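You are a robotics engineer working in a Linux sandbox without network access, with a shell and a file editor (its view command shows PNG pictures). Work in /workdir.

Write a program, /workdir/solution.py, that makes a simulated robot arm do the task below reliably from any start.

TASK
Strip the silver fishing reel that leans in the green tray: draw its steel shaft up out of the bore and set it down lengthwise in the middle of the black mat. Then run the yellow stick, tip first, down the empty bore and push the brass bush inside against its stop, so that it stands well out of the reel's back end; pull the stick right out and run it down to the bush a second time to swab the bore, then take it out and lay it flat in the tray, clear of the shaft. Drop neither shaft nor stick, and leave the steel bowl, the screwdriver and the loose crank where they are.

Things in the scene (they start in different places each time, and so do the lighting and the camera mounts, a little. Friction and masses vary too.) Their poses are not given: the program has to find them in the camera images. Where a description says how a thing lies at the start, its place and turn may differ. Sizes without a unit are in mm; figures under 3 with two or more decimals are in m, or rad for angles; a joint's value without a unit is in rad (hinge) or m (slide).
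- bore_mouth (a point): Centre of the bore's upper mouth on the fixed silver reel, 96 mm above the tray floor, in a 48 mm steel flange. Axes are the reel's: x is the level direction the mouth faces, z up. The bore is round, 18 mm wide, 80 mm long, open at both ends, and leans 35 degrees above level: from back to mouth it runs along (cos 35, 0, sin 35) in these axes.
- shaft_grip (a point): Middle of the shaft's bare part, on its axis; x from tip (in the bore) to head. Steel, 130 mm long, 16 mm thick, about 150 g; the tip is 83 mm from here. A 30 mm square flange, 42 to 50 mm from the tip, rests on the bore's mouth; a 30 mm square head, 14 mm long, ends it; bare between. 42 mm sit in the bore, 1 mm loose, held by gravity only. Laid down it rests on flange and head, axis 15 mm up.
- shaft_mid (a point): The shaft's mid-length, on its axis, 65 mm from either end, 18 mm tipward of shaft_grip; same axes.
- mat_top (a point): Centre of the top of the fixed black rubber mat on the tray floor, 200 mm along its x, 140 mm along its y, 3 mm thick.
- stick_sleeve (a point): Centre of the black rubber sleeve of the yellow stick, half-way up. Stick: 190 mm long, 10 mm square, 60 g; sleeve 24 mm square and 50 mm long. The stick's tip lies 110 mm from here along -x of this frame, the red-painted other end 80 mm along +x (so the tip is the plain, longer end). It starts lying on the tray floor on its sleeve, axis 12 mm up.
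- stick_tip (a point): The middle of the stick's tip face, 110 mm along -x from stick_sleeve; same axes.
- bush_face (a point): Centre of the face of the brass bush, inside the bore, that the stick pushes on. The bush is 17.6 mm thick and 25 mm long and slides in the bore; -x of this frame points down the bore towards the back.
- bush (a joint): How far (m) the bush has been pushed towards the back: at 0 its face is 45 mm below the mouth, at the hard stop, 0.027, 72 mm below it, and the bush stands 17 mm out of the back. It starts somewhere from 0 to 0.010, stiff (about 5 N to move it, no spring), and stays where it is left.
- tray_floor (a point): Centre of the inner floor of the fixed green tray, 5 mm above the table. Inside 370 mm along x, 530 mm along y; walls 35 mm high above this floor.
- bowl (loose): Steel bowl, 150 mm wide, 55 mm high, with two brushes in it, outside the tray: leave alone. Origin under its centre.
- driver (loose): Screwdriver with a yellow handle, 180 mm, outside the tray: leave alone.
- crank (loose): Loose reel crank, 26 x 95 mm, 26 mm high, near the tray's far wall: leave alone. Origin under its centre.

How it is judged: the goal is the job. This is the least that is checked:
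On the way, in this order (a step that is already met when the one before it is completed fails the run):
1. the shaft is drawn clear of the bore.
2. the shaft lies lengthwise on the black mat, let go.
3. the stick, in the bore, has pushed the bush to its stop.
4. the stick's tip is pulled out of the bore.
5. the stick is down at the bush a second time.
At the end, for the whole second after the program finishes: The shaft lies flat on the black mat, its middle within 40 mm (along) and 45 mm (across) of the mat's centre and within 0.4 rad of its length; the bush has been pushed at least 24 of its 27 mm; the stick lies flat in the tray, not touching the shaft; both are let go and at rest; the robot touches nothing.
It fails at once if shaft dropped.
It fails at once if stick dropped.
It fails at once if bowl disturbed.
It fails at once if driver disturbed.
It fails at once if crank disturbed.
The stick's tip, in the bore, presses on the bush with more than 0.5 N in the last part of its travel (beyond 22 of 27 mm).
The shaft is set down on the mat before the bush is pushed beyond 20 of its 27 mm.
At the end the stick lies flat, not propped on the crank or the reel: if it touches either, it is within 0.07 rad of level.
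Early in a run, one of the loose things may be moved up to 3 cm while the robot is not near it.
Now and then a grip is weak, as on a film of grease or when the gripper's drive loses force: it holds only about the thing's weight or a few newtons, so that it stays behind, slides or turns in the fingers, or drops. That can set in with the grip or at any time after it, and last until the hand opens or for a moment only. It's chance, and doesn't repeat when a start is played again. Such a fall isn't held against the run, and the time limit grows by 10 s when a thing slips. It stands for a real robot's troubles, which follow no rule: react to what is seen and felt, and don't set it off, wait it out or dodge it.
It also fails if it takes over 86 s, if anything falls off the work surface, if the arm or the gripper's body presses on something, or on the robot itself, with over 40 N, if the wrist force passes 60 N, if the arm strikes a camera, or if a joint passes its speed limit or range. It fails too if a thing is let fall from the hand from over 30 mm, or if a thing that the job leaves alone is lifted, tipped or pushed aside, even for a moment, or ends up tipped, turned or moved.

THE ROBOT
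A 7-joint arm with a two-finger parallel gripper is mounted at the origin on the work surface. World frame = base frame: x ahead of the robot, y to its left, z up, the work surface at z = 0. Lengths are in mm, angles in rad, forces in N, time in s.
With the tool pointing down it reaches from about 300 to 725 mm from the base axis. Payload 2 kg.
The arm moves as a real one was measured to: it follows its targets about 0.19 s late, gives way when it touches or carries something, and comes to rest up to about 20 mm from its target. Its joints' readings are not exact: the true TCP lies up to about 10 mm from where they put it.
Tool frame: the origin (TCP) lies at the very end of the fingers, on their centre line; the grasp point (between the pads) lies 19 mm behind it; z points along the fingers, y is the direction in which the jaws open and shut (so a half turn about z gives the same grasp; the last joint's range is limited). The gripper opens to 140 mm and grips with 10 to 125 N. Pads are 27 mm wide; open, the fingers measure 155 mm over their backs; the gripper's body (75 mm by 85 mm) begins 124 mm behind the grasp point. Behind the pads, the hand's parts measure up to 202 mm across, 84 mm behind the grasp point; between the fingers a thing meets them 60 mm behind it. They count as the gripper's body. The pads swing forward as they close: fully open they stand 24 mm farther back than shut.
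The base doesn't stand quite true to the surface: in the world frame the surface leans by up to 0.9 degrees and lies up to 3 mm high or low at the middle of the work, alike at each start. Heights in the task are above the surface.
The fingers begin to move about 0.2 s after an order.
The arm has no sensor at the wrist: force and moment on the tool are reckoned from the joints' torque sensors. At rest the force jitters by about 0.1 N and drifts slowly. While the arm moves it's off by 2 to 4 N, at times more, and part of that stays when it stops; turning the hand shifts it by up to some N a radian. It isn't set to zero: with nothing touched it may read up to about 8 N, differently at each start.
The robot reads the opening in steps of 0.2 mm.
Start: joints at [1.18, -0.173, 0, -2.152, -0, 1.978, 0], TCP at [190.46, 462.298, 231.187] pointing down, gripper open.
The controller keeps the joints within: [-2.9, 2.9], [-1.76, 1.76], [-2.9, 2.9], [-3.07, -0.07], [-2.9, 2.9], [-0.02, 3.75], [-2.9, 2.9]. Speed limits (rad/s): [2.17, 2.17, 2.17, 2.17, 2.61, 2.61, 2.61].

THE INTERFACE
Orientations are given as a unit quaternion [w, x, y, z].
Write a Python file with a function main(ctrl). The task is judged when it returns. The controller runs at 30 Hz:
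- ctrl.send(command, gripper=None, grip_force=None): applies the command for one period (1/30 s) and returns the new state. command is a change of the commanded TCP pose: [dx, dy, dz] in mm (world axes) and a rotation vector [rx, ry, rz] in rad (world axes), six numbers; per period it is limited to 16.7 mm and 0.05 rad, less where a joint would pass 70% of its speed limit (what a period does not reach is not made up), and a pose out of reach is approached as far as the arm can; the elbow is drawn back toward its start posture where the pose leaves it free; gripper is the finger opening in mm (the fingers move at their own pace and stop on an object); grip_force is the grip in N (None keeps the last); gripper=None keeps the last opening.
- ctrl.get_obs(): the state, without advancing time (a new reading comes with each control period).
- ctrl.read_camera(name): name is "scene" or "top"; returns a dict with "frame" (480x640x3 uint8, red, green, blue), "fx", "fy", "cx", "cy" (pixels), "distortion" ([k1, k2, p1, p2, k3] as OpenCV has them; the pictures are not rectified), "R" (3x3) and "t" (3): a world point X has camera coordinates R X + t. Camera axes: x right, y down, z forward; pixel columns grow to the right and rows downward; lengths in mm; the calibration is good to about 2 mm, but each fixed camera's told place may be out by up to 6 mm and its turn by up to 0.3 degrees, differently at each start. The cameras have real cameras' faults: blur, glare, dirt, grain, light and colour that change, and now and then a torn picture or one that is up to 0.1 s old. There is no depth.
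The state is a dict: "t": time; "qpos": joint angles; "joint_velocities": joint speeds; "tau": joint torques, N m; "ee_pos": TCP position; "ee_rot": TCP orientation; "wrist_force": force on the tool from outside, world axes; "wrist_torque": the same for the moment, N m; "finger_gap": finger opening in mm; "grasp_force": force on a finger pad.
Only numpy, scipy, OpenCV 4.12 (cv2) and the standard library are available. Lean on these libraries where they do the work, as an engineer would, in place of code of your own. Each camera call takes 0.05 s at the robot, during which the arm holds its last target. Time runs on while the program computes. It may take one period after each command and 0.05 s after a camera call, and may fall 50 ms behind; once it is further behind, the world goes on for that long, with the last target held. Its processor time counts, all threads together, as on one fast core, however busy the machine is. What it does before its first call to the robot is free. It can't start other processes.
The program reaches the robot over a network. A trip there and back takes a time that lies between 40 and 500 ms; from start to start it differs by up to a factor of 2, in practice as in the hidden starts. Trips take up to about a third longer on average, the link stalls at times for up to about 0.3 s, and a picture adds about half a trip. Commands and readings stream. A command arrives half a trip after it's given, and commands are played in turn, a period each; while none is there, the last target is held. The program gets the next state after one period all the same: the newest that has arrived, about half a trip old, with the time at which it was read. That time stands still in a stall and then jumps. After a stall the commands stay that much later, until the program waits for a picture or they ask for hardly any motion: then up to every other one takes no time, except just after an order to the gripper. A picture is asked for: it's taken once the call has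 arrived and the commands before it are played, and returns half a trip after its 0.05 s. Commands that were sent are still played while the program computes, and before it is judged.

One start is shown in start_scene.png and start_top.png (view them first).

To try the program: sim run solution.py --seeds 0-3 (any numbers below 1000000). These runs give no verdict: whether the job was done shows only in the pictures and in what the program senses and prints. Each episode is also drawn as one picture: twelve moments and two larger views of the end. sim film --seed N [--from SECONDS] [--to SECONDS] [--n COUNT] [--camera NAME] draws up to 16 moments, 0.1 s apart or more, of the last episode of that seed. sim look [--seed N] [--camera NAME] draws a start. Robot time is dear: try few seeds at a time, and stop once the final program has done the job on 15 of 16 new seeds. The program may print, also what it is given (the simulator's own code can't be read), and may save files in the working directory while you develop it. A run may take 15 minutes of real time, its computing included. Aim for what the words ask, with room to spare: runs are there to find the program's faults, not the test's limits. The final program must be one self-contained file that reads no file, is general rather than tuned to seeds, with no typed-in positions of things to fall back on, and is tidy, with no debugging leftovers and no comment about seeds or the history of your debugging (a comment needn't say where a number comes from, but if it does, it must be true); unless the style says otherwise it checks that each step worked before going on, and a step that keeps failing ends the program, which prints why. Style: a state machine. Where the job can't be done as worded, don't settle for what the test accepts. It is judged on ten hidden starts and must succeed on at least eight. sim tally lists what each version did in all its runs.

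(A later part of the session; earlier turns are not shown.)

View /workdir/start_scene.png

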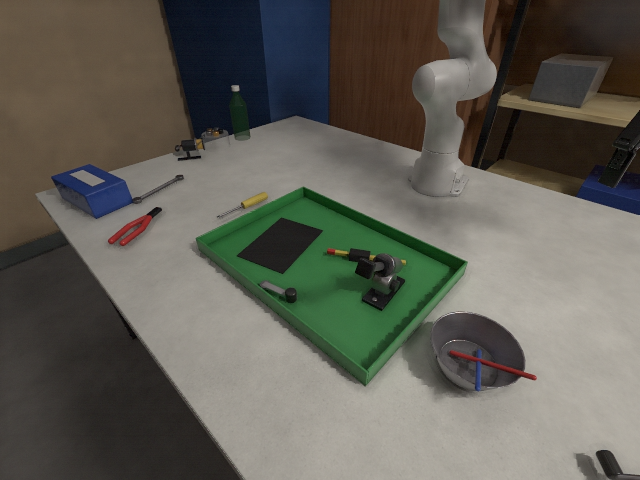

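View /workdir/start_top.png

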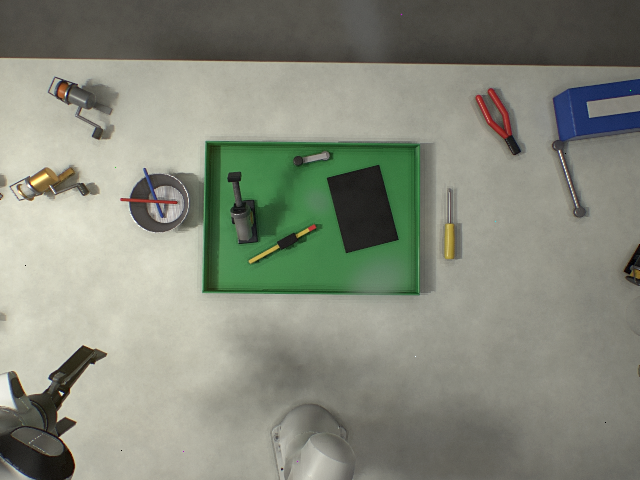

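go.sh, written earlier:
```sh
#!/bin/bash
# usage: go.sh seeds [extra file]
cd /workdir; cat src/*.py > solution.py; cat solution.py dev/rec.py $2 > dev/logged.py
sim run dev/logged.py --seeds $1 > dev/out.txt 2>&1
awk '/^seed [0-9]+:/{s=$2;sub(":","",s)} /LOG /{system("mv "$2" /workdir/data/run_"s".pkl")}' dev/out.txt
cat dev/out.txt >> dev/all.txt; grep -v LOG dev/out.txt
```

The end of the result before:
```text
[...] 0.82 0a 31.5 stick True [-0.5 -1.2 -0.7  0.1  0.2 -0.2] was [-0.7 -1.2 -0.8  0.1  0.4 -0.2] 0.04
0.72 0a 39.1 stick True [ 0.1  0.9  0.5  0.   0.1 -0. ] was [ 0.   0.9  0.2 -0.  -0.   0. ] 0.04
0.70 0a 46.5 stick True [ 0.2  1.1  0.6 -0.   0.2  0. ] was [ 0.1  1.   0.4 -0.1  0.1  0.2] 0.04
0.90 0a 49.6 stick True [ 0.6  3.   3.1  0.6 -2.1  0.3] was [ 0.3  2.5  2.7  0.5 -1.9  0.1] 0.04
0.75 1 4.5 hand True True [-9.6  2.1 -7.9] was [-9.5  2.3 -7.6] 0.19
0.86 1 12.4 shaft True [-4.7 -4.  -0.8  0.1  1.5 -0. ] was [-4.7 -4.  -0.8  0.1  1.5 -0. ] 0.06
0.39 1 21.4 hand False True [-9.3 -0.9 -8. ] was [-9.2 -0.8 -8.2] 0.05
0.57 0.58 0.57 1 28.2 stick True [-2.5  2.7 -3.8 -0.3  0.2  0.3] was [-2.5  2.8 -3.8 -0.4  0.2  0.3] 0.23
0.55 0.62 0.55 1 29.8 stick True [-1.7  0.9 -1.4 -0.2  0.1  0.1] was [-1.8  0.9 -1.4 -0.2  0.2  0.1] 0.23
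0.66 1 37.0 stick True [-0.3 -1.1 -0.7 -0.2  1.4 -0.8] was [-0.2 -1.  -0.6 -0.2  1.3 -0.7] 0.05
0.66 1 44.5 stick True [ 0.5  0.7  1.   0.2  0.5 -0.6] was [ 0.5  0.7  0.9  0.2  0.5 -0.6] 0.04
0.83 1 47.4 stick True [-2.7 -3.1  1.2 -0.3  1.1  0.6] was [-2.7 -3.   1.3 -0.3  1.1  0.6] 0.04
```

```bash
cd /workdir; cat > dev/t1.py <<'E'
exec(open('dev/show.py').read().split("if __name__=='__main__':\n    L=")[0]);import time
for s in '0 1 2 3 4 8 22 27 55 78 123'.split():
    L=load(s);E=L['ev'];p=E[0]['poses']['stick'];e=[e for e in E if e['kind']=='stick' and 'before' not in e][0];t=time.process_time()
    print(s,[(round(x['t'],1),(minus(follow_stick(L['views'](x['look']),p),p)[[0,1,5]]).round(1).tolist()) for x in E[:2]],minus(e['pose'],p)[[0,1,5]].round(1),round(time.process_time()-t,2))
L,PP=pickle.load(open('data/dyn.pkl','rb'))
E
OMP_NUM_THREADS=1 python3 dev/t1.py; p=$(sim film --seed 27 --from 0 --to 6 --n 16 --camera top| awk '{print $NF}'); cp $p pics/f.png
```

View /workdir/pics/f.png

```text
0 [(4.3, [0.0, 0.0, 0.0]), (11.3, [3.3, -20.7, 0.0])] [  2.8 -16.9  -0. ] 0.11
1 [(4.5, [21.6, -13.5, 0.0]), (12.4, [21.6, -13.5, 0.0])] [ 23.5 -10.1  -0. ] 0.09
2 [(4.8, [15.3, 11.2, 0.0]), (12.3, [17.8, 9.4, 0.0])] [15.2 10.2 -0. ] 0.1
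3 [(4.7, [20.2, -8.3, 0.0]), (12.2, [20.2, -8.3, 0.0])] [21.  -8.3 -0. ] 0.12
4 [(5.1, [16.4, -10.0, 0.0]), (12.6, [16.4, -10.0, 0.0])] [18.3 -8.9 -0. ] 0.09
8 [(6.1, [11.5, 3.3, 0.0]), (14.9, [11.5, 3.3, 0.0])] [16.   3.1 -0. ] 0.1
22 [(5.2, [0.0, 0.0, 0.0]), (6.3, [0.0, 0.0, 0.0])] [-11.5  25.9  -1.3] 0.12
27 [(5.5, [8.2, -24.3, 0.0]), (14.3, [8.2, -24.3, 0.0])] [ 12.8 -25.5  -0. ] 0.13
55 [(5.1, [-13.5, 17.2, 0.0]), (14.2, [-15.1, 13.2, 0.0])] [-10.   16.2   0. ] 0.13
78 [(4.5, [1.4, -17.9, 0.0]), (12.0, [1.4, -17.9, 0.0])] [  3.4 -17.2  -0. ] 0.13
123 [(4.7, [17.2, -3.1, 0.0]), (12.1, [17.2, -3.1, 0.0])] [16.9 -2.9  0. ] 0.13
```

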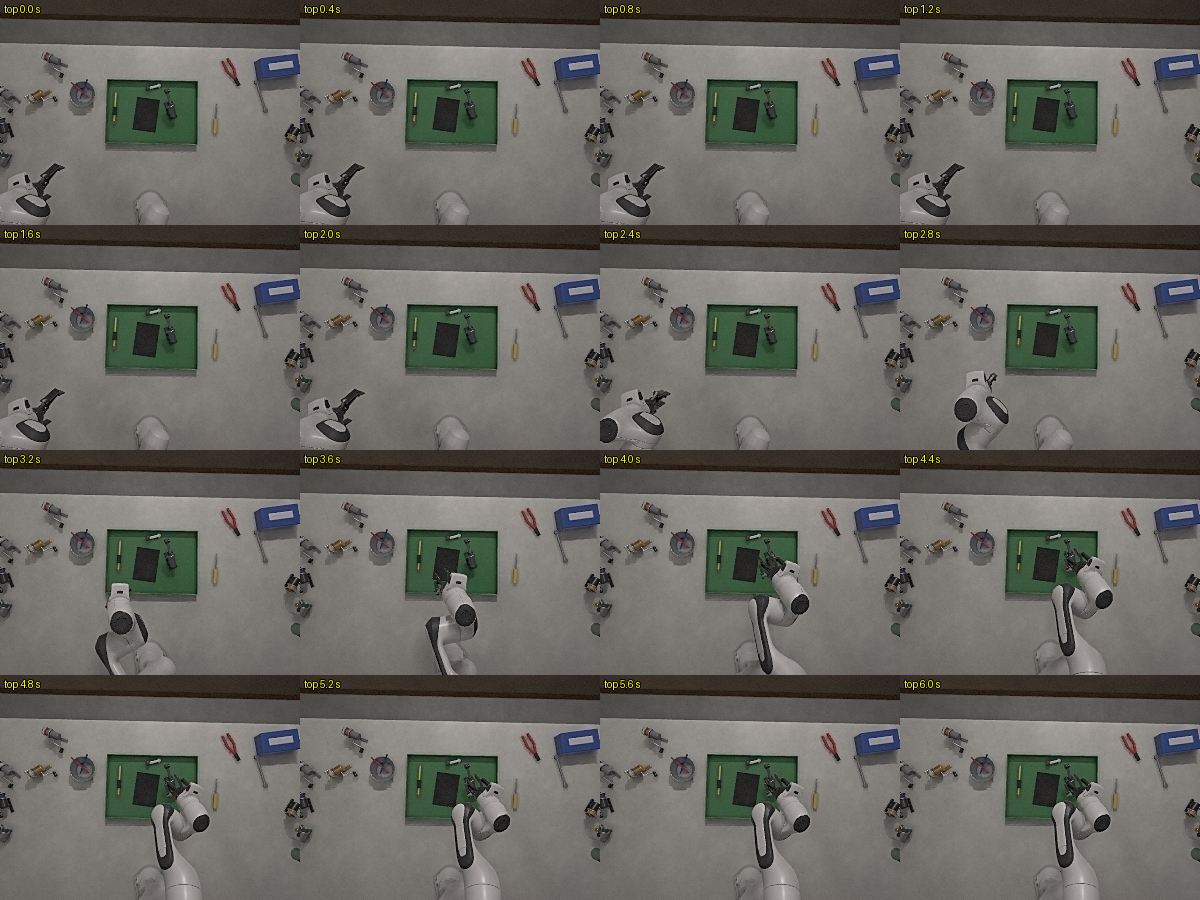

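```bash
cd /workdir; python3 - <<'E'
import sys,re;sys.path.insert(0,'dev');from ed import Ed
with Ed('b_vision.py') as e:
    e.r("def follow_stick(views, last):","def follow_stick(views, last, blockers):")
    e.r('''    return pose if score > likeliest(views, STICK_PROBES, last[None])[1] + 0.25 else last
''','''    if score < likeliest(views, STICK_PROBES, last[None])[1] + 0.25:
        return last
    pose, support = fit(views, STICK, pose, (4, 4, 1, 0, 0.02, 0.05), blockers)
    return pose if support > 0.45 else last
''')
    e.r('''which may have been shifted a little since it was last seen and may be partly hidden."""''','''perhaps partly hidden; returns `last` itself unless it has clearly been shifted."""''')
with Ed('d_plan.py') as e:
    e.r('''
PAD_OVERLAP =''','''# tool: where to close the fingers; hold: the tool's pose on the thing once they have; suits: it will do for the task.
Grasp = namedtuple("Grasp", "tool hold opening suits")

PAD_OVERLAP =''')
    e.d('plan_grasp','''
def grasp_options(item, pose, obstacles):
    """Ways to get the fingers round a thing, best first, as (cost, along, pitch, roll, opening)."""
    options = []
    for spares, rolls in (((28, 18), [0]), ((18, 12), (0, 0.18, -0.18))):  # the second set is for tight spots
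        for along, pitch, spare, roll in itertools.product(item.holds, (0, 0.2, -0.2, 0.4, -0.35, 0.55), spares, rolls):
            points = hand_points(item.width + spare)
            tool = rolled(pose, roll) @ hold_at(along, pitch, False)
            room = clearance(carry(tool, np.r_[points, points - 25 * UP]), obstacles)
            cost = 12 * abs(pitch) + 40 * abs(roll) + abs(along - item.holds[0]) / 4 + 110 / spare
            if room > 0:
                options.append((cost + 1.5 * max(0, 14 - room), along, pitch, roll, item.width + spare))
        if options and min(options)[0] < 22:
            break
    return sorted(options)


def plan_grasp(item, pose, obstacles, later):
    """The best Grasp within the arm's reach.

    `later` lists alternatives, each a list of poses to which the thing is to be taken. If no
    Grasp suits any of them, one is returned that at least picks the thing up.
    """
    options, fallback = grasp_options(item, pose, obstacles), None
    for pitch in dict.fromkeys(option[2] for option in options):
        _, along, _, roll, opening = next(option for option in options if option[2] == pitch)
        for flipped in (False, True):
            hold = hold_at(along, pitch, flipped)
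            tool = rolled(pose, roll) @ hold
            above = tool @ shift(z=-APPROACH)
            if reachable(tool, above, raised(above, TRAVEL_HEIGHT)):
                if any(reachable(*(goal @ hold for goal in goals)) for goals in later):
                    return Grasp(tool, hold, opening, True)
                fallback = fallback or Grasp(tool, hold, opening, False)
    if fallback is None:
        raise Fault(f"there is no way to get the fingers round the {item.name}")
    return fallback
''')
    e.r('''def hold_at(''','''def rolled(pose, roll):
    """The pose rolled about its x axis, and lifted by as much as that lowers one finger."""
    return pose @ shift(z=22 * abs(roll)) @ turn(x=roll)


def hold_at(''')
with Ed('e_job.py') as e:
    e.r("    CLEAR_MAT = auto()\n","");e.d('clear_mat','')
    e.r('''        mat_is_free = mat_places(self.mat, self.obstacles(THE_SHAFT))[1][0] < 19
        return State.GRASP_SHAFT if mat_is_free else State.CLEAR_MAT''','''        return State.GRASP_SHAFT''')
    e.d('hover','''
    def approach(self, item, later):
        """Plan a Grasp, stop short of it with the fingers open, and check fingers and stick by sight."""
        for _ in range(3):
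            pose = self.poses[item.name]
            grasp = plan_grasp(item, upright(pose), self.obstacles(item), later)
            self.arm.open(grasp.opening, wait=False)
            self.travel(grasp.tool @ shift(z=-APPROACH))
            if not (self.arm.settle(4, 1.0) or self.arm.settle(6, 3.0)):
                raise Fault("the arm does not get to its place")
            if not (self.sight_fingers(self.look()) or self.calibrated or self.sight_fingers(self.look(3))):
                raise Fault("the fingers cannot be made out")
            if not (self.stick_was_shifted() and item is THE_STICK):
                return grasp
        raise Fault("the stick keeps moving")
''')
    a=e.t.index("    def pick(");b=e.t.index("    def put(")
    e.t=e.t[:a]+'''    def pick(self, item, grasp):
        """Go the rest of the way to a Grasp by touch, and grip."""
        arm, down = self.arm, grasp.tool[:3, 2]
        arm.move(grasp.tool @ shift(z=-40), 60)
        arm.tare()
        touched = arm.feel(down, 40, 50, 8)
        arm.settle(1.8, 0.7)
        if touched or arm.force @ down < -6:
            if minus(grasp.tool, arm.pose)[:3] @ down > 7:
                raise Fault(f"the fingers landed on something on their way to the {item.name}")
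            arm.move(arm.pose @ shift(z=-3))  # the finger ends are on the floor
            arm.settle(1.8, 0.5)
        arm.close(item.width, item.force)
        self.held, self.hold = item, grasp.hold

'''+e.t[b:]
    e.r('''    def sight_shaft(''','''    def stick_was_shifted(self):
        """Check the latest pictures for whether the stick still lies where it did, and follow it if not."""
        last = self.poses["stick"]
        self.poses["stick"] = follow_stick(self.views, last, self.blockers(THE_STICK))
        return self.poses["stick"] is not last

    def sight_shaft(''')
    e.r('arm, item, hold, stick = self.arm, self.held, self.hold, self.poses["stick"]','arm, item, hold = self.arm, self.held, self.hold')
    e.r('''        if item is THE_SHAFT:
            self.poses["stick"] = follow_stick(self.views, stick)
        if self.hold is not hold or self.poses["stick"] is not stick:''','''        if (item is THE_SHAFT and self.stick_was_shifted()) or self.hold is not hold:''')
    e.d('grasp_shaft','''
    def grasp_shaft(self):
        seated = self.in_bore(THE_SHAFT, self.poses["shaft"])
        places = mat_places(self.mat, self.obstacles(THE_SHAFT))[0]
        grasp = self.approach(THE_SHAFT, [[places[0]], [places[0] @ shift(x=-36) @ turn(z=np.pi)]])
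        if seated and not self.mat_cleared and mat_places(self.mat, self.obstacles(THE_SHAFT))[1][0] > 19:
            self.say("the stick reaches over the middle of the mat; moving it first")
            self.mat_cleared = True
            return State.GRASP_STICK
        self.pick(THE_SHAFT, grasp)
        return State.DRAW_SHAFT if seated else State.LAY_SHAFT
''')
    e.r("        suits = self.pick(THE_STICK, [stroke if wanted else []])\n","        grasp = self.approach(THE_STICK, [stroke if wanted else []])\n        self.pick(THE_STICK, grasp)\n");e.r("wanted and suits","wanted and grasp.suits")
    e.r("        self.strokes = 0\n","        self.mat_cleared = False\n        self.strokes = 0\n")
E
cat src/*.py > solution.py; cat > dev/dry3.py <<'E'
exec(open('dev/dry.py').read().split("def dry")[0])
d0=pickle.load(open('data/s3.pkl','rb'));align_cameras=lambda v,t,th:[t]+[p for _,p in th];rng=np.random.default_rng(0);N=Counter();mx=0
for s in range(8,128):
    sh=dict(d0['top'][0],frame=cv2.imread(f'looks/top_{s}.png')[...,::-1].copy());c=Camera(sh)
    t=find_tray(View(c,[sh['frame']]));P=inv(shift(538,-2,5)@inv(t)@c.pose);sh.update(R=P[:3,:3],t=P[:3,3])
    j=Job(C(dict(obs=d0['obs'],top=[sh]*3,scene=[sh]*3)));j.survey();p0=j.poses['stick']
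    for k in range(5):
        p=j.poses['stick']=shift(*turn(z=rng.uniform(0,6.3))[:3,0]*rng.uniform(15,30))@p0
        if clearance(carry(p,grid(np.linspace(-110,80,20),(-12,12),[-6])),[(WALLS,j.tray),(REEL,j.reel),(CRANK,j.crank)])<0: continue
        pl,off=mat_places(j.mat,j.obstacles(THE_SHAFT));j.poses['shaft']=pl[0];N['n']+=1;N['clear']+=off[0]>19;t=time.process_time()
        try:
            g=plan_grasp(THE_STICK,p,j.obstacles(THE_STICK),[[j.stick_goal(x) for x in(-72,30)]]);N['regrasp']+=not g.suits;N['rolled']+=abs(g.tool[2,1])>.1;N['narrow']+=g.opening<40;mx=max(mx,time.process_time()-t)
            if k==0: plan_landing(THE_STICK,g.hold,floor_places(j.tray,[([box((-100,100),(-70,70),(0,30))],j.mat),*j.obstacles(THE_STICK)],j.stick_goal(20)@g.hold,wrist_angle(j.stick_goal(20)@g.hold),g.hold,not g.suits))
        except Fault as e: N[str(e)]+=1;print(s,e,p[:2,3],heading(p))
print(N,mx)
E
OMP_NUM_THREADS=1 python3 dev/dry3.py
cat > dev/inj.py <<'E'

# ---- fault injection for testing the recovery paths: the fingers are eased open for a moment
_PLAN={6896:('LAY_SHAFT',1.3,30,12),15007:('CARRY_STICK',1.8,40,12),3162:('PUSH_BUSH',.9,27,40),3194:('WITHDRAW',.3,27,22),2385:('LAY_STICK',.8,40,12),20652:('DRAW_SHAFT',.1,19,40)}
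_S={'n':0}
def _inject(c,cmd,k):
    p=_PLAN.get(int(c.name.split('_')[-1][:-4])//100) if hasattr(c,'name') else None
    if not p: return k
    t0=[t for t,s in _LOG['say'] if s==p[0]]
    if _S['n']==0 and t0 and c.job.arm.obs['t']>t0[0]+p[1]: _S['n']=1;print('INJECT');return dict(k,gripper=p[2])
    if _S['n']>0:
        _S['n']+=1
        if 'gripper' in k: _S['n']=-1
        elif _S['n']==p[3]: return dict(k,gripper=0)
    return k
E
dev/go.sh 0,1,3,4 dev/inj.py | grep -v fingers\ T
```

```text
Counter({'n': 583, 'regrasp': 10, 'clear': np.int64(9), 'narrow': 6, 'rolled': np.int64(4)}) 0.1733282710000026
seed 0: ran (52.52 s, 2.02 s of it while the program computed)
  peaks (forces smoothed over 0.04 s; joint_speed as a share of its limit): {'wrist_N': 24.18, 'joint_speed': 0.57}
  printed:
      0.0 s  SURVEY
      0.8 s  GRASP_SHAFT
      7.0 s  DRAW_SHAFT
      8.7 s  LAY_SHAFT
    INJECT
     10.9 s  LAY_SHAFT failed: it slipped out of the grip
     10.9 s  RECOVER
     12.0 s  INSPECT
            stick [  40.07 -160.73   12.5 ] yaw -1.41 tilt -0.007 sup 0.86 cpu 0.25
            shaft [-25.94  39.32  17.22] yaw 0.40 tilt 0.001 cpu 0.17
     14.0 s  the shaft is -12 mm along and 21 mm across from the mat's middle, 0.14 rad askew
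     14.0 s  GRASP_STICK
     19.6 s  CARRY_STICK
            held True sup 0.71 moved [ 6.35 -0.34 -2.44] [-0.    0.59  0.53] tip [37.71 -2.86  1.6 ] cpu 0.08
     25.1 s  ENTER_BORE
            held True sup 0.73 moved [-0.08 -0.73 -0.39] [-0.    0.15 -0.5 ] tip [14.98  1.07  0.22] cpu 0.07
     29.0 s  PUSH_BUSH
     31.8 s  stroke 1: stop felt 73.3 mm below the mouth
     31.8 s  WITHDRAW
            held True sup 0.71 moved [2.25 1.46 0.42] [0.   0.22 0.08] tip [21.77  3.65 -1.08] cpu 0.07
     34.6 s  ENTER_BORE
     36.9 s  PUSH_BUSH
     39.2 s  stroke 2: stop felt 70.8 mm below the mouth
     39.2 s  WITHDRAW
            held True sup 0.69 moved [-2.13 -0.71 -0.57] [ 0.   -0.18  0.05] tip [15.7   1.52 -0.95] cpu 0.06
     41.3 s  LAY_STICK
            held True sup 0.89 moved [-1.72 -0.04 -0.69] [ 0.   -0.1  -0.14] tip [  -2.12 -276.28   59.56] cpu 0.07
     47.8 s  INSPECT
            stick [  58.89 -154.38   12.66] yaw -0.53 tilt -0.011 sup 0.98 cpu 0.25
            shaft [-26.14  39.45  17.06] yaw 0.39 tilt 0.001 cpu 0.27
     50.7 s  the shaft is -12 mm along and 21 mm across from the mat's middle, 0.13 rad askew
     50.7 s  done: shaft on the mat, bush at its stop, bore swabbed, stick in the tray
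    qmin [-0.59 -0.74 -0.14 -2.82 -0.72  1.93 -0.24] qmax [ 1.18  0.43  0.86 -1.76  0.02  3.36  1.14]
seed 1: stopped at 86.00 s: out of time (86.0 s, 2.82 s of it while the program computed)
  peaks (forces smoothed over 0.04 s; joint_speed as a share of its limit): {'wrist_N': 11.26, 'joint_speed': 0.63}
  printed:
      0.0 s  SURVEY
      0.9 s  GRASP_SHAFT
      7.5 s  DRAW_SHAFT
      9.3 s  LAY_SHAFT
            held True sup 0.90 moved [-4.4  -4.04 -1.24] [-0.   2.  -0.2] tip [-192.35 -156.83  200.4 ] cpu 0.08
     15.3 s  INSPECT
            stick [ 54.6  -60.76  12.32] yaw 1.80 tilt 0.011 sup 0.82 cpu 0.21
            shaft [ -38.29 -158.29   15.42] yaw -0.03 tilt 0.002 cpu 0.15
     18.1 s  the shaft is 1 mm along and -3 mm across from the mat's middle, 0.02 rad askew
     18.1 s  GRASP_STICK
     23.8 s  CARRY_STICK
    INJECT
     26.3 s  CARRY_STICK failed: it slipped out of the grip
     26.3 s  RECOVER
     27.7 s  INSPECT
            stick [117.13 113.1   12.02] yaw 0.65 tilt 0.007 sup 0.93 cpu 0.24
            shaft [ -38.04 -157.25   15.6 ] yaw -0.04 tilt 0.001 cpu 0.11
     30.0 s  the shaft is 0 mm along and -4 mm across from the mat's middle, 0.02 rad askew
     30.0 s  GRASP_STICK
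     36.2 s  CARRY_STICK
            held True sup 0.62 moved [ 0.51  0.77 -6.15] [ 0.   -6.11  0.37] tip [ 30.62  -0.32 -11.72] cpu 0.08
     39.8 s  ENTER_BORE
            held True sup 0.69 moved [-0.84 -0.81 -2.53] [-0.   -0.67  0.85] tip [14.3  -2.83 -2.75] cpu 0.06
     43.5 s  the tip met the flange
            held True sup 0.70 moved [0.46 0.13 1.64] [-0.    0.74  0.28] tip [13.42 -0.47  3.28] cpu 0.07
     46.9 s  the tip met the flange
            held True sup 0.67 moved [ 0.57 -0.14  0.27] [ 0.   -0.53  0.27] tip [14.41 -1.62  0.09] cpu 0.06
     50.2 s  the tip met the flange
            held True sup 0.67 moved [-0.13  0.06 -0.95] [-0.    0.44  0.  ] tip [12.87 -0.68 -2.85] cpu 0.07
            held True sup 0.66 moved [-0.24 -0.12 -0.35] [-0.   -0.32  0.23] tip [15.06 -0.62  0.02] cpu 0.07
     54.5 s  the tip met the flange
            held True sup 0.63 moved [0.76 0.05 1.43] [-0.   -0.9  -0.07] tip [13.45 -1.48  4.54] cpu 0.07
            held True sup 0.65 moved [-1.17 -0.54 -2.7 ] [ 0.   -0.44  0.56] tip [10.89 -0.08 -2.61] cpu 0.07
     59.2 s  the tip met the flange
            held True sup 0.70 moved [-0.16  0.25  1.95] [0.   2.15 0.06] tip [13.44  1.27  5.36] cpu 0.07
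            held True sup 0.62 moved [ 0.4  -0.55 -1.08] [ 0.   -1.1   0.41] tip [13.02 -2.99 -2.15] cpu 0.08
     63.9 s  the tip met the flange
            held True sup 0.65 moved [0.46 0.57 1.52] [-0.   -0.31 -0.38] tip [13.33 -2.52  2.4 ] cpu 0.09
            held True sup 0.62 moved [-0.29 -0.61 -2.33] [-0.   -0.41  0.48] tip [11.95  0.98 -5.4 ] cpu 0.07
     68.4 s  the tip met the flange
            held True sup 0.64 moved [-0.21  0.41  1.04] [-0.    0.63 -0.11] tip [13.09  2.01 -0.53] cpu 0.08
            held True sup 0.61 moved [-0.12 -0.48 -1.  ] [ 0.   -0.65  0.4 ] tip [12.84 -4.18 -4.38] cpu 0.08
     72.7 s  the tip met the flange
            held True sup 0.61 moved [ 0.37 -0.22  1.13] [-0.    0.89  0.24] tip [15.24 -4.97 -0.48] cpu 0.08
            held True sup 0.60 moved [-0.12  0.25 -0.05] [-0.   -0.1  -0.03] tip [14.28  1.77  2.8 ] cpu 0.38
     77.5 s  the tip met the flange
            held True sup 0.64 moved [0.49 0.   1.24] [-0.    1.18 -0.02] tip [13.52  1.67  6.7 ] cpu 0.08
            held True sup 0.64 moved [-0.31 -0.14 -0.96] [ 0.   -0.76  0.08] tip [12.6  -2.82  1.34] cpu 0.09
     82.2 s  the tip met the flange
            held True sup 0.61 moved [0.86 0.13 1.46] [-0.   -1.28 -0.17] tip [14.19 -3.91  4.31] cpu 0.07
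     83.4 s  ENTER_BORE failed: the tip does not find the mouth
     83.4 s  RECOVER
            held True sup 0.60 moved [-0.09  0.03  0.03] [-0.   -0.08  0.02] tip [14.1  -3.9   4.25] cpu 0.35
     84.0 s  LAY_STICK
    qmin [-0.24 -0.77 -0.78 -2.7  -0.09  1.87 -1.93] qmax [ 1.18  0.56  0.13 -1.51  0.95  2.98  0.  ]
seed 3: ran (57.88 s, 2.46 s of it while the program computed)
  peaks (forces smoothed over 0.04 s; joint_speed as a share of its limit): {'wrist_N': 18.44, 'joint_speed': 0.58}
  printed:
      0.0 s  SURVEY
      0.9 s  GRASP_SHAFT
      7.5 s  DRAW_SHAFT
      9.1 s  LAY_SHAFT
            held True sup 0.83 moved [-3.31 -3.54 -3.15] [-0.   -0.21  0.05] tip [ -54.54 -191.9    99.64] cpu 0.08
     15.0 s  INSPECT
            stick [ 60.67 209.9   11.89] yaw -0.11 tilt 0.000 sup 0.99 cpu 0.22
            shaft [ -32.62 -141.99   16.96] yaw 0.14 tilt 0.003 cpu 0.10
     17.7 s  the shaft is 2 mm along and 3 mm across from the mat's middle, 0.01 rad askew
     17.7 s  GRASP_STICK
     23.7 s  CARRY_STICK
            held True sup 0.83 moved [ 0.41 -3.1  -3.34] [ 0.    0.09 -0.69] tip [30.1   0.82 -2.7 ] cpu 0.07
     27.3 s  ENTER_BORE
            held True sup 0.80 moved [0.96 0.67 0.28] [ 0.   -0.13 -0.03] tip [16.06  2.42  0.53] cpu 0.06
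     30.4 s  PUSH_BUSH
    INJECT
     32.4 s  PUSH_BUSH failed: no stop was felt: the stick slides in the fingers
     32.4 s  RECOVER
            held True sup 0.81 moved [ 30.51  -0.43 -14.48] [ 0.01 16.13  0.09] tip [-44.15   0.53   5.54] cpu 0.29
     32.9 s  REGRIP
            stick [ 43.82  33.02 124.33] yaw -0.02 tilt 0.463 sup 0.82 cpu 0.05
            held True sup 0.87 moved [-0.07 -2.88 -1.3 ] [-0.    1.07 -0.8 ] tip [-41.33  -0.97  -0.35] cpu 0.08
     37.7 s  PUSH_BUSH
     39.4 s  stroke 1: stop felt 72.1 mm below the mouth
     39.4 s  WITHDRAW
            held True sup 0.79 moved [ 0.56  1.22 -0.72] [ 0.   -0.53 -0.23] tip [17.45 -0.01 -1.3 ] cpu 0.06
     41.5 s  ENTER_BORE
     43.2 s  PUSH_BUSH
     45.7 s  stroke 2: stop felt 71.5 mm below the mouth
     45.7 s  WITHDRAW
            held True sup 0.80 moved [-0.36 -0.12  0.02] [ 0.   -0.02  0.07] tip [16.97  1.68 -0.73] cpu 0.07
     47.7 s  LAY_STICK
            held True sup 0.82 moved [-4.24  0.45 -0.43] [0.   0.81 0.15] tip [-3.2  86.06 64.3 ] cpu 0.08
     53.3 s  INSPECT
            stick [ 58.04 121.07  11.93] yaw -0.01 tilt 0.001 sup 1.00 cpu 0.34
            shaft [ -32.56 -141.99   16.93] yaw 0.14 tilt 0.003 cpu 0.12
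     56.1 s  the shaft is 2 mm along and 3 mm across from the mat's middle, 0.00 rad askew
     56.1 s  done: shaft on the mat, bush at its stop, bore swabbed, stick in the tray
    qmin [-0.43 -0.76 -0.24 -2.83 -0.42  1.92 -0.44] qmax [ 1.18  0.48  0.46 -1.65  0.09  3.37  0.51]
seed 4: ran (73.48 s, 3.33 s of it while the program computed)
  peaks (forces smoothed over 0.04 s; joint_speed as a share of its limit): {'wrist_N': 22.85, 'joint_speed': 0.69}
  printed:
      0.0 s  SURVEY
      0.8 s  GRASP_SHAFT
      7.9 s  DRAW_SHAFT
      9.7 s  LAY_SHAFT
            held True sup 0.89 moved [-2.91 -3.1  -4.43] [-0.    0.72  0.09] tip [ -76.82 -245.65  112.75] cpu 0.08
     15.3 s  INSPECT
            stick [-80.56 -49.33  11.95] yaw 1.92 tilt 0.010 sup 0.87 cpu 0.26
            shaft [  39.77 -155.7    16.76] yaw 0.25 tilt -0.000 cpu 0.12
     18.1 s  the shaft is -1 mm along and -1 mm across from the mat's middle, 0.01 rad askew
     18.1 s  GRASP_STICK
     23.7 s  CARRY_STICK
            held True sup 0.86 moved [-2.84  0.17 -5.9 ] [-0.    2.58  0.52] tip [27.26 -1.86 -1.2 ] cpu 0.28
     28.1 s  ENTER_BORE
            held True sup 0.83 moved [-1.64 -0.86 -0.68] [-0.    1.    0.11] tip [13.56 -2.25  1.34] cpu 0.06
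     31.1 s  PUSH_BUSH
     33.2 s  stroke 1: stop felt 73.8 mm below the mouth
     33.2 s  WITHDRAW
    INJECT
            held True sup 0.80 moved [-22.15   0.39  -9.99] [-0.   10.18 -0.02] tip [-1.79  0.96 -0.18] cpu 0.29
            held True sup 0.80 moved [-1.51 -0.31 -0.77] [-0.   -0.96  0.22] tip [13.2   0.66 -0.03] cpu 0.06
     37.7 s  ENTER_BORE
     37.7 s  the stick does not sit right in the fingers; laying it down to grip it anew
     37.7 s  LAY_STICK
            held True sup 0.75 moved [2.49 3.16 1.62] [ 0.01 -3.74 -0.15] tip [-56.54 108.33  72.09] cpu 0.07
     43.2 s  INSPECT
            stick [ 60.9  203.65  11.44] yaw 0.24 tilt -0.001 sup 0.96 cpu 0.30
            shaft [  39.72 -155.96   16.78] yaw 0.25 tilt -0.000 cpu 0.14
     46.0 s  the shaft is -1 mm along and -1 mm across from the mat's middle, 0.00 rad askew
     46.0 s  GRASP_STICK
     51.9 s  CARRY_STICK
            held True sup 0.87 moved [ 0.11 -2.35 -4.67] [-0.    0.17  0.17] tip [30.12 -3.04 -4.11] cpu 0.07
     54.9 s  ENTER_BORE
            held True sup 0.88 moved [-0.16 -0.55  0.14] [-0.   -0.04  0.17] tip [15.07 -0.89 -0.42] cpu 0.08
     58.5 s  PUSH_BUSH
     60.9 s  stroke 2: stop felt 74.3 mm below the mouth
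     60.9 s  WITHDRAW
            held True sup 0.84 moved [1.01 1.43 0.15] [ 0.   -0.32  0.15] tip [19.07  0.79 -2.8 ] cpu 0.08
     63.2 s  LAY_STICK
            held True sup 0.71 moved [-4.95  1.43  1.42] [-0.04  6.52 -0.69] tip [-46.78 105.26  99.73] cpu 0.07
     68.9 s  INSPECT
            stick [ 58.69 201.38  11.44] yaw 0.26 tilt -0.001 sup 0.99 cpu 0.31
            shaft [  39.65 -155.92   16.68] yaw 0.25 tilt 0.000 cpu 0.14
     71.7 s  the shaft is -1 mm along and -1 mm across from the mat's middle, 0.00 rad askew
     71.7 s  done: shaft on the mat, bush at its stop, bore swabbed, stick in the tray
    qmin [-0.23 -0.7  -0.49 -2.66 -0.79  1.92 -2.05] qmax [ 1.18  0.48  0.21 -1.65  0.4   3.32  0.69]
seed 0 drawn, picture: /workdir/pics/film_28_0.png
seed 1 drawn, picture: /workdir/pics/film_28_1.png
seed 3 drawn, picture: /workdir/pics/film_28_3.png
seed 4 drawn, picture: /workdir/pics/film_28_4.png
4 run
```

```bash
cd /workdir; cp data/run_1.pkl data/run_1b.pkl; sed -n '/^seed 1:/,/ENTER/p' dev/out.txt | grep fingers; python3 dev/show.py 1b 33 56; cat > dev/zoom.py <<'E'
exec(open('dev/show.py').read().split("if __name__=='__main__':\n    L=")[0])
L=load(sys.argv[1]);T=[]
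for t in map(float,sys.argv[2:]):
    e=min(L['ev'],key=lambda e:abs(e['t']-t));H=([Part(p.corners,None) for p in hand_parts(round(e['gap']))]+[rod(0,.1,1)],e['hand'])
    items=[H,(STICK,e['pose']),([rod(0,.1,18),rod(0,.1,48)],L['world']['bore'])]
    T.append(np.vstack([draw(v,items,carry(e['pose'],[-10,0,0]),44,7) for v in L['views'](e['look'])]))
cv2.imwrite('pics/m.png',np.hstack(T))
E
python3 dev/zoom.py 1b 39.8 44.7 48.1
```

View /workdir/pics/m.png

View /workdir/pics/p.png

```text
            fingers True sup 0.76 [-9.97  0.44 -9.32] cpu 0.28
            fingers True sup 0.41 [-9.66 -1.57 -7.52] cpu 0.05
            fingers True sup 0.57 [-9.55  1.92 -9.8 ] cpu 0.05
```

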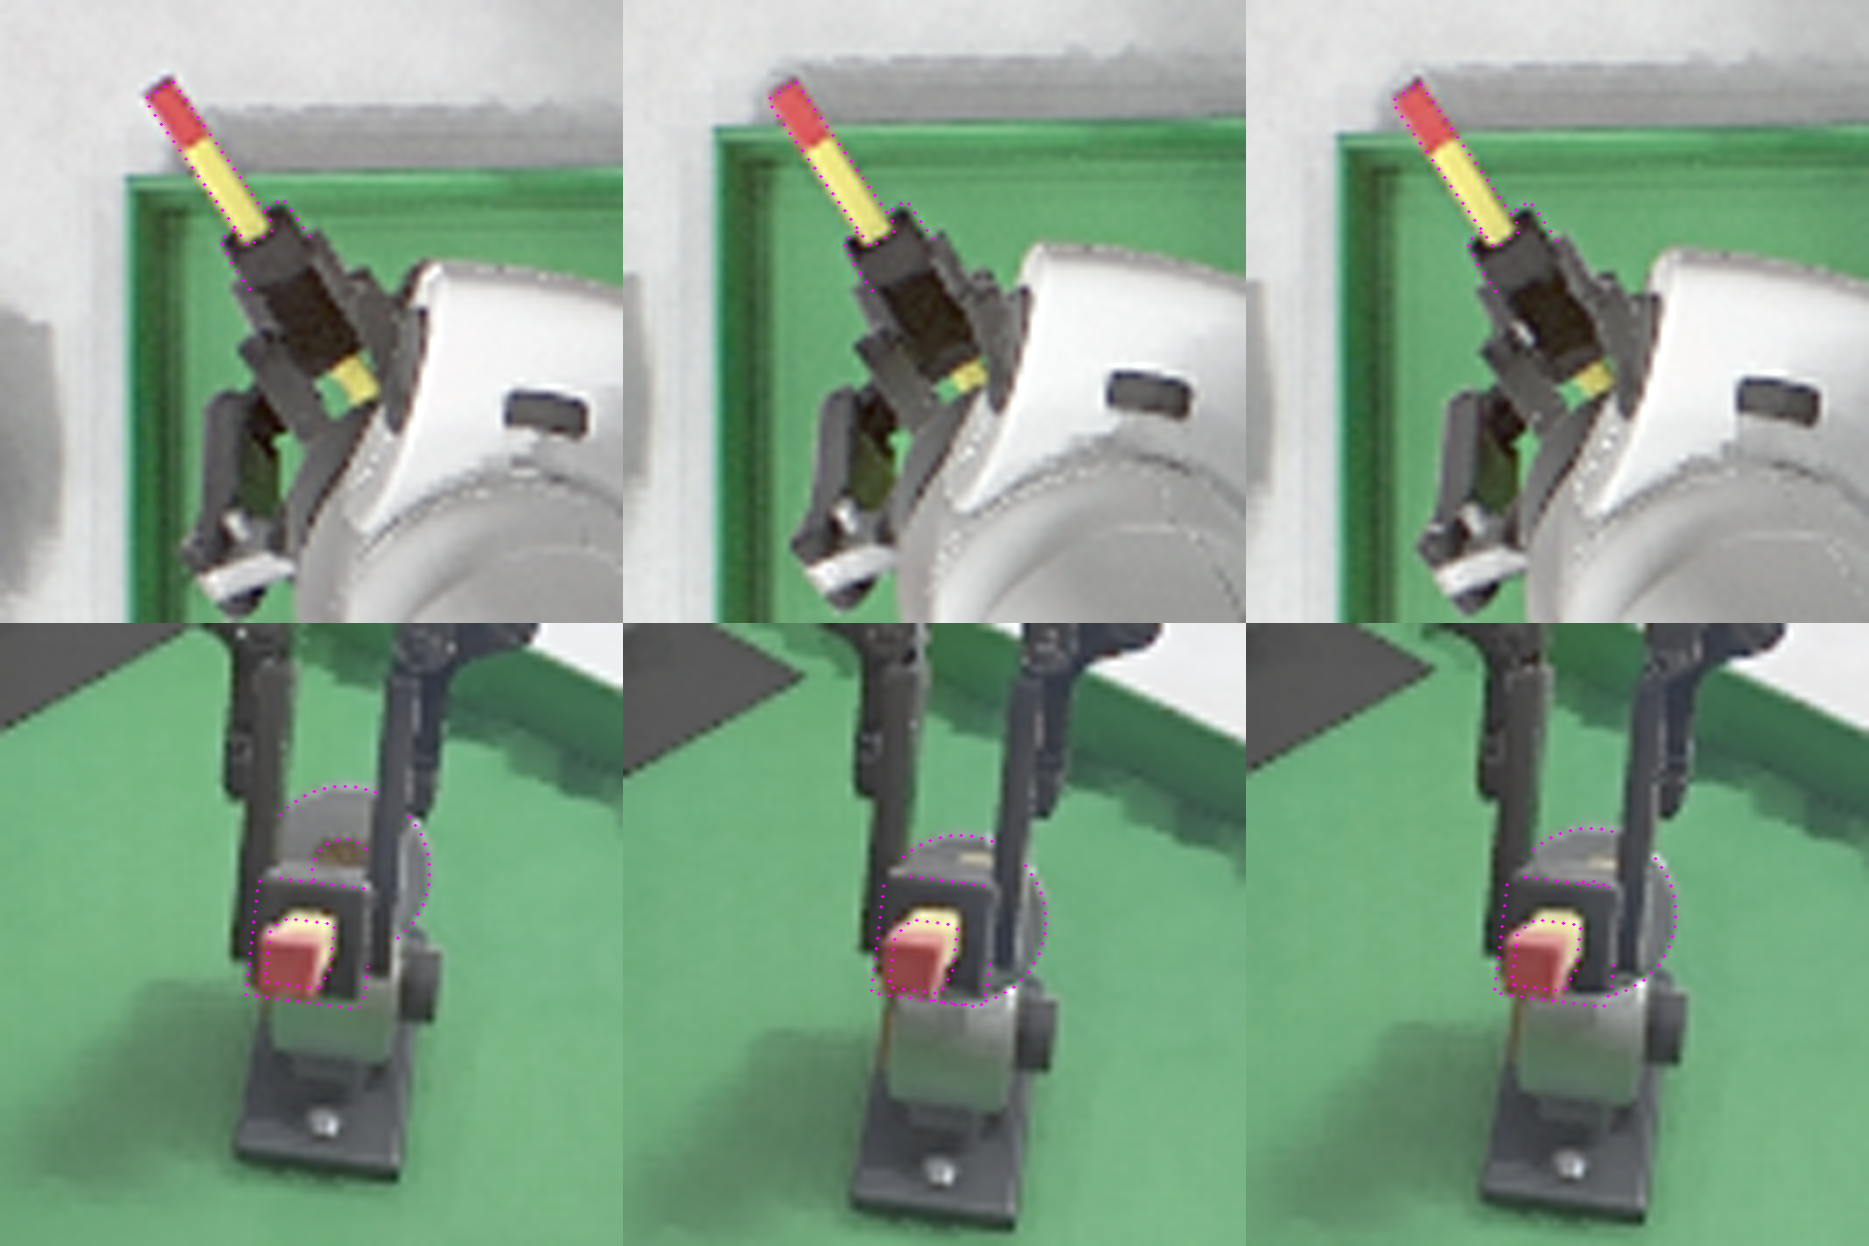

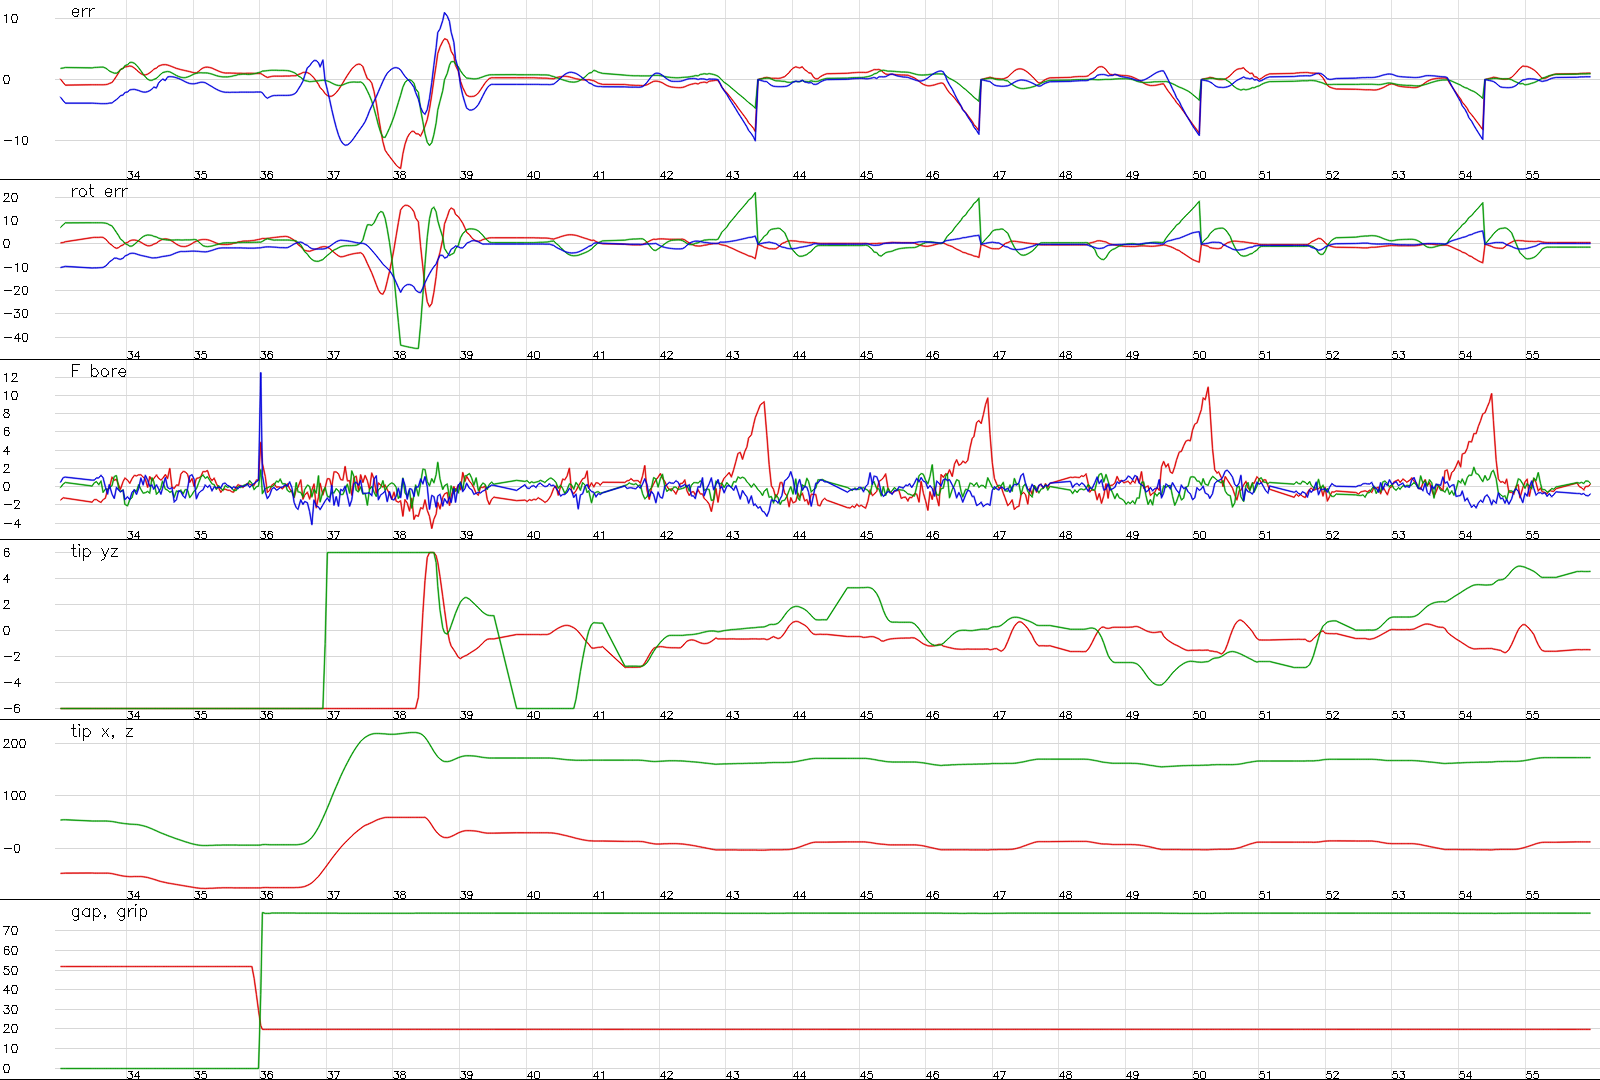

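```bash
cd /workdir; cat > dev/t2.py <<'E'
exec(open('dev/show.py').read().split("if __name__=='__main__':\n    L=")[0])
R={}
for s in '0 2 3 4 8 22 27 55 78'.split():
    L=load(s)
    for e in L['ev']:
        if e['kind']!='stick': continue
        for v in L['views'](e['look']):
            E=find_edges(v,STICK,e['pose'],1,[(hand_parts(round(e['gap'])),e['hand']),(REEL,L['world']['reel'])]);r=-misfit(E,e['pose'])*norm(minus(v.camera.pose,e['pose'])[:3])/v.camera.focal[0]
            for p,x,w in zip(E.points[:,0],r,E.weights):
                if w>.7: R.setdefault('tipend' if p<-109.9 else 'long' if p<-26 else 'sleeve' if p<26 else 'short' if p<60 else 'red' if p<79.9 else 'redend',[]).append(x)
print({k:round(float(np.median(v)),2) for k,v in R.items()})
E
python3 dev/t2.py
python3 - <<'E'
import sys,re;sys.path.insert(0,'dev');from ed import Ed
with Ed('b_vision.py') as e:
    e.r("(4, 3, 4, 0, 0.05, 0.012), blockers","(4, 3, 4, 0, 0.05, 0.012) if tilt else (4, 3, 4, 0, 0.001, 0.003), blockers")
    e.r("    return fit(views, item.parts, poses[scores.argmax()], (4, 3, 4, 0, 0.05, 0.012) if tilt else (4, 3, 4, 0, 0.001, 0.003), blockers)","    spread = (4, 3, 4, 0, 0.05, 0.012) if tilt else (4, 3, 4, 0, 0.001, 0.002)\n    return fit(views, item.parts, poses[scores.argmax()], spread, blockers)")
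with Ed('c_arm.py') as e:
    e.r('''    def open(''','''    def grope(self, face, radius):
        """Slide in a spiral over the y-z plane of `face`, leaning on it. Says whether the tool sank into a hole."""
        start, inward, angle = self.pose, -face[:3, 0], 1.5
        growth = 3.4 / (2 * np.pi)
        while growth * angle < radius and norm(self.force) < 25:
            angle += 13 / RATE / (growth * np.hypot(angle, 3))
            offset = face[:3, :3] @ [-4, growth * angle * np.cos(angle), growth * angle * np.sin(angle)]
            self.step(shift(*offset) @ start, thrust=2.5 * inward)
            if minus(self.pose, start)[:3] @ inward > 3:
                self.halt()
                return True
        self.halt()
        return False

    def open(''')
with Ed('e_job.py') as e:
    a=e.t.index("# Where to aim");b=e.t.index("\n\nclass State");e.t=e.t[:a]+"SIDE_ON = 0.4  # angle between line of sight and stick from which the scene camera sees the tip past the fingers\n"+e.t[b:]
    e.r("        self.aim = np.zeros(2)  # across the bore\n","        self.aim = np.zeros(2)  # where, across the bore, touch has shown the mouth to be\n        self.misses = 0\n")
    e.r("find_near(views, item, guess, 12, 0.12, blockers)","find_near(views, item, guess, 12, 0.12 * (self.aspect(guess) > 0.3), blockers)")
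    e.r("support < 0.6 or","support < 0.5 or");e.r("(2, 2, 2, 0, 0.01, 0.01)","(2, 2, 2, 0, 0.001, 0.002)")
    e.r('''                options = [(pose, support), fit(views, item.parts, guess, (2, 2, 2, 0, 0.001, 0.002), blockers),
                           find_near(views, item, guess, 66, 1.8, blockers)]
                pose, support = max(options, key=lambda option: option[1] - 0.1 * has_moved(option[0], guess))
''','''                options = [(pose, support), fit(views, item.parts, guess, (2, 2, 2, 0, 0.001, 0.002), blockers)]
                far = find_near(views, item, guess, 66, 1.8, blockers)
                if has_moved(far[0], guess):
                    options.append(far)
                pose, support = max(options, key=lambda option: option[1] - 0.1 * has_moved(option[0], guess))
''')
    e.r("support < 0.5 or has","support < 0.6 or has")
    e.r('''    def sight_fingers(''','''    def aspect(self, pose):
        """The angle between a thing's axis and the scene camera's line of sight."""
        ray = minus(self.cameras["scene"].pose, pose)[:3]
        return np.arccos(abs(ray @ pose[:3, 0]) / norm(ray))

    def sight_fingers(''')
    e.d('carry_stick','''
    def carry_stick(self):
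        """Bring the tip before the mouth, the stick swung aside if need be to show it, and measure the hold."""
        pivot = shift(*carry(self.bore, [32, 0, 0]))
        swung = (pivot @ turn(z=side * angle) @ inv(pivot) @ self.stick_goal(32)
                 for angle in np.arange(0, 1, 0.07) for side in (-1, 1))
        pose = next((p for p in swung if self.aspect(p) > SIDE_ON and reachable(p @ self.hold)), self.stick_goal(32))
        self.travel(pose @ self.hold)
        self.arm.settle(4, 1.0)
        self.sight_tip()
        self.aim = np.zeros(2)
        return State.ENTER_BORE
''')
    e.d('enter_bore','''
    def enter_bore(self):
        """Line the tip up with the mouth by sight; if it meets the flange all the same, feel for the opening."""
        arm, out = self.arm, self.bore[:3, 0]
        if not self.line_up():
            self.say("the stick does not sit right in the fingers; laying it down to grip it anew")
            return State.LAY_STICK
        arm.tare()
        if not arm.press(-out, self.tip(THE_STICK, self.held_pose)[0] + 8, 25, 7):
            return State.PUSH_BUSH
        self.say("the tip met the flange; feeling for the mouth")
        if arm.grope(self.bore, 9):
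            found = self.tip(THE_STICK, self.held_pose)[1:]
            self.aim = found + (found - self.aim) / max(1, norm(found - self.aim))  # it fell in at the near edge
            return State.PUSH_BUSH
        arm.feel(out, STANDOFF, 50, 20)
        self.misses += 1
        if self.misses % 2 == 0:
            raise Fault("the tip does not find the mouth")
        return State.CARRY_STICK
''')
    e.r("self.stick_goal(STANDOFF - 5 * near) @ self.hold, 60)","self.stick_goal(STANDOFF - 5 * near) @ self.hold, 60 if near else 110)")
    # a stick that has slid towards its red end can still be pushed, and is regripped in the bore
    e.r("-12 < pads[0] < 22","-13 < pads[0] < 30")
    e.r('''        if not (self.lies_flat(THE_SHAFT, shaft) and abs(on_mat[0, 3]) < 28 and abs(on_mat[1, 3]) < 36 and askew < 0.25):''','''        central = abs(on_mat[:2, 3]).max() < (24 if self.arm.obs["t"] < TIME_LIMIT / 3 else 34)
        if not (self.lies_flat(THE_SHAFT, shaft) and central and askew < 0.25):''')
E
cat src/*.py > solution.py
```

```text
{'sleeve': -0.68, 'long': -0.41, 'tipend': -0.02, 'redend': 0.4, 'red': 0.22, 'short': -0.49}
```

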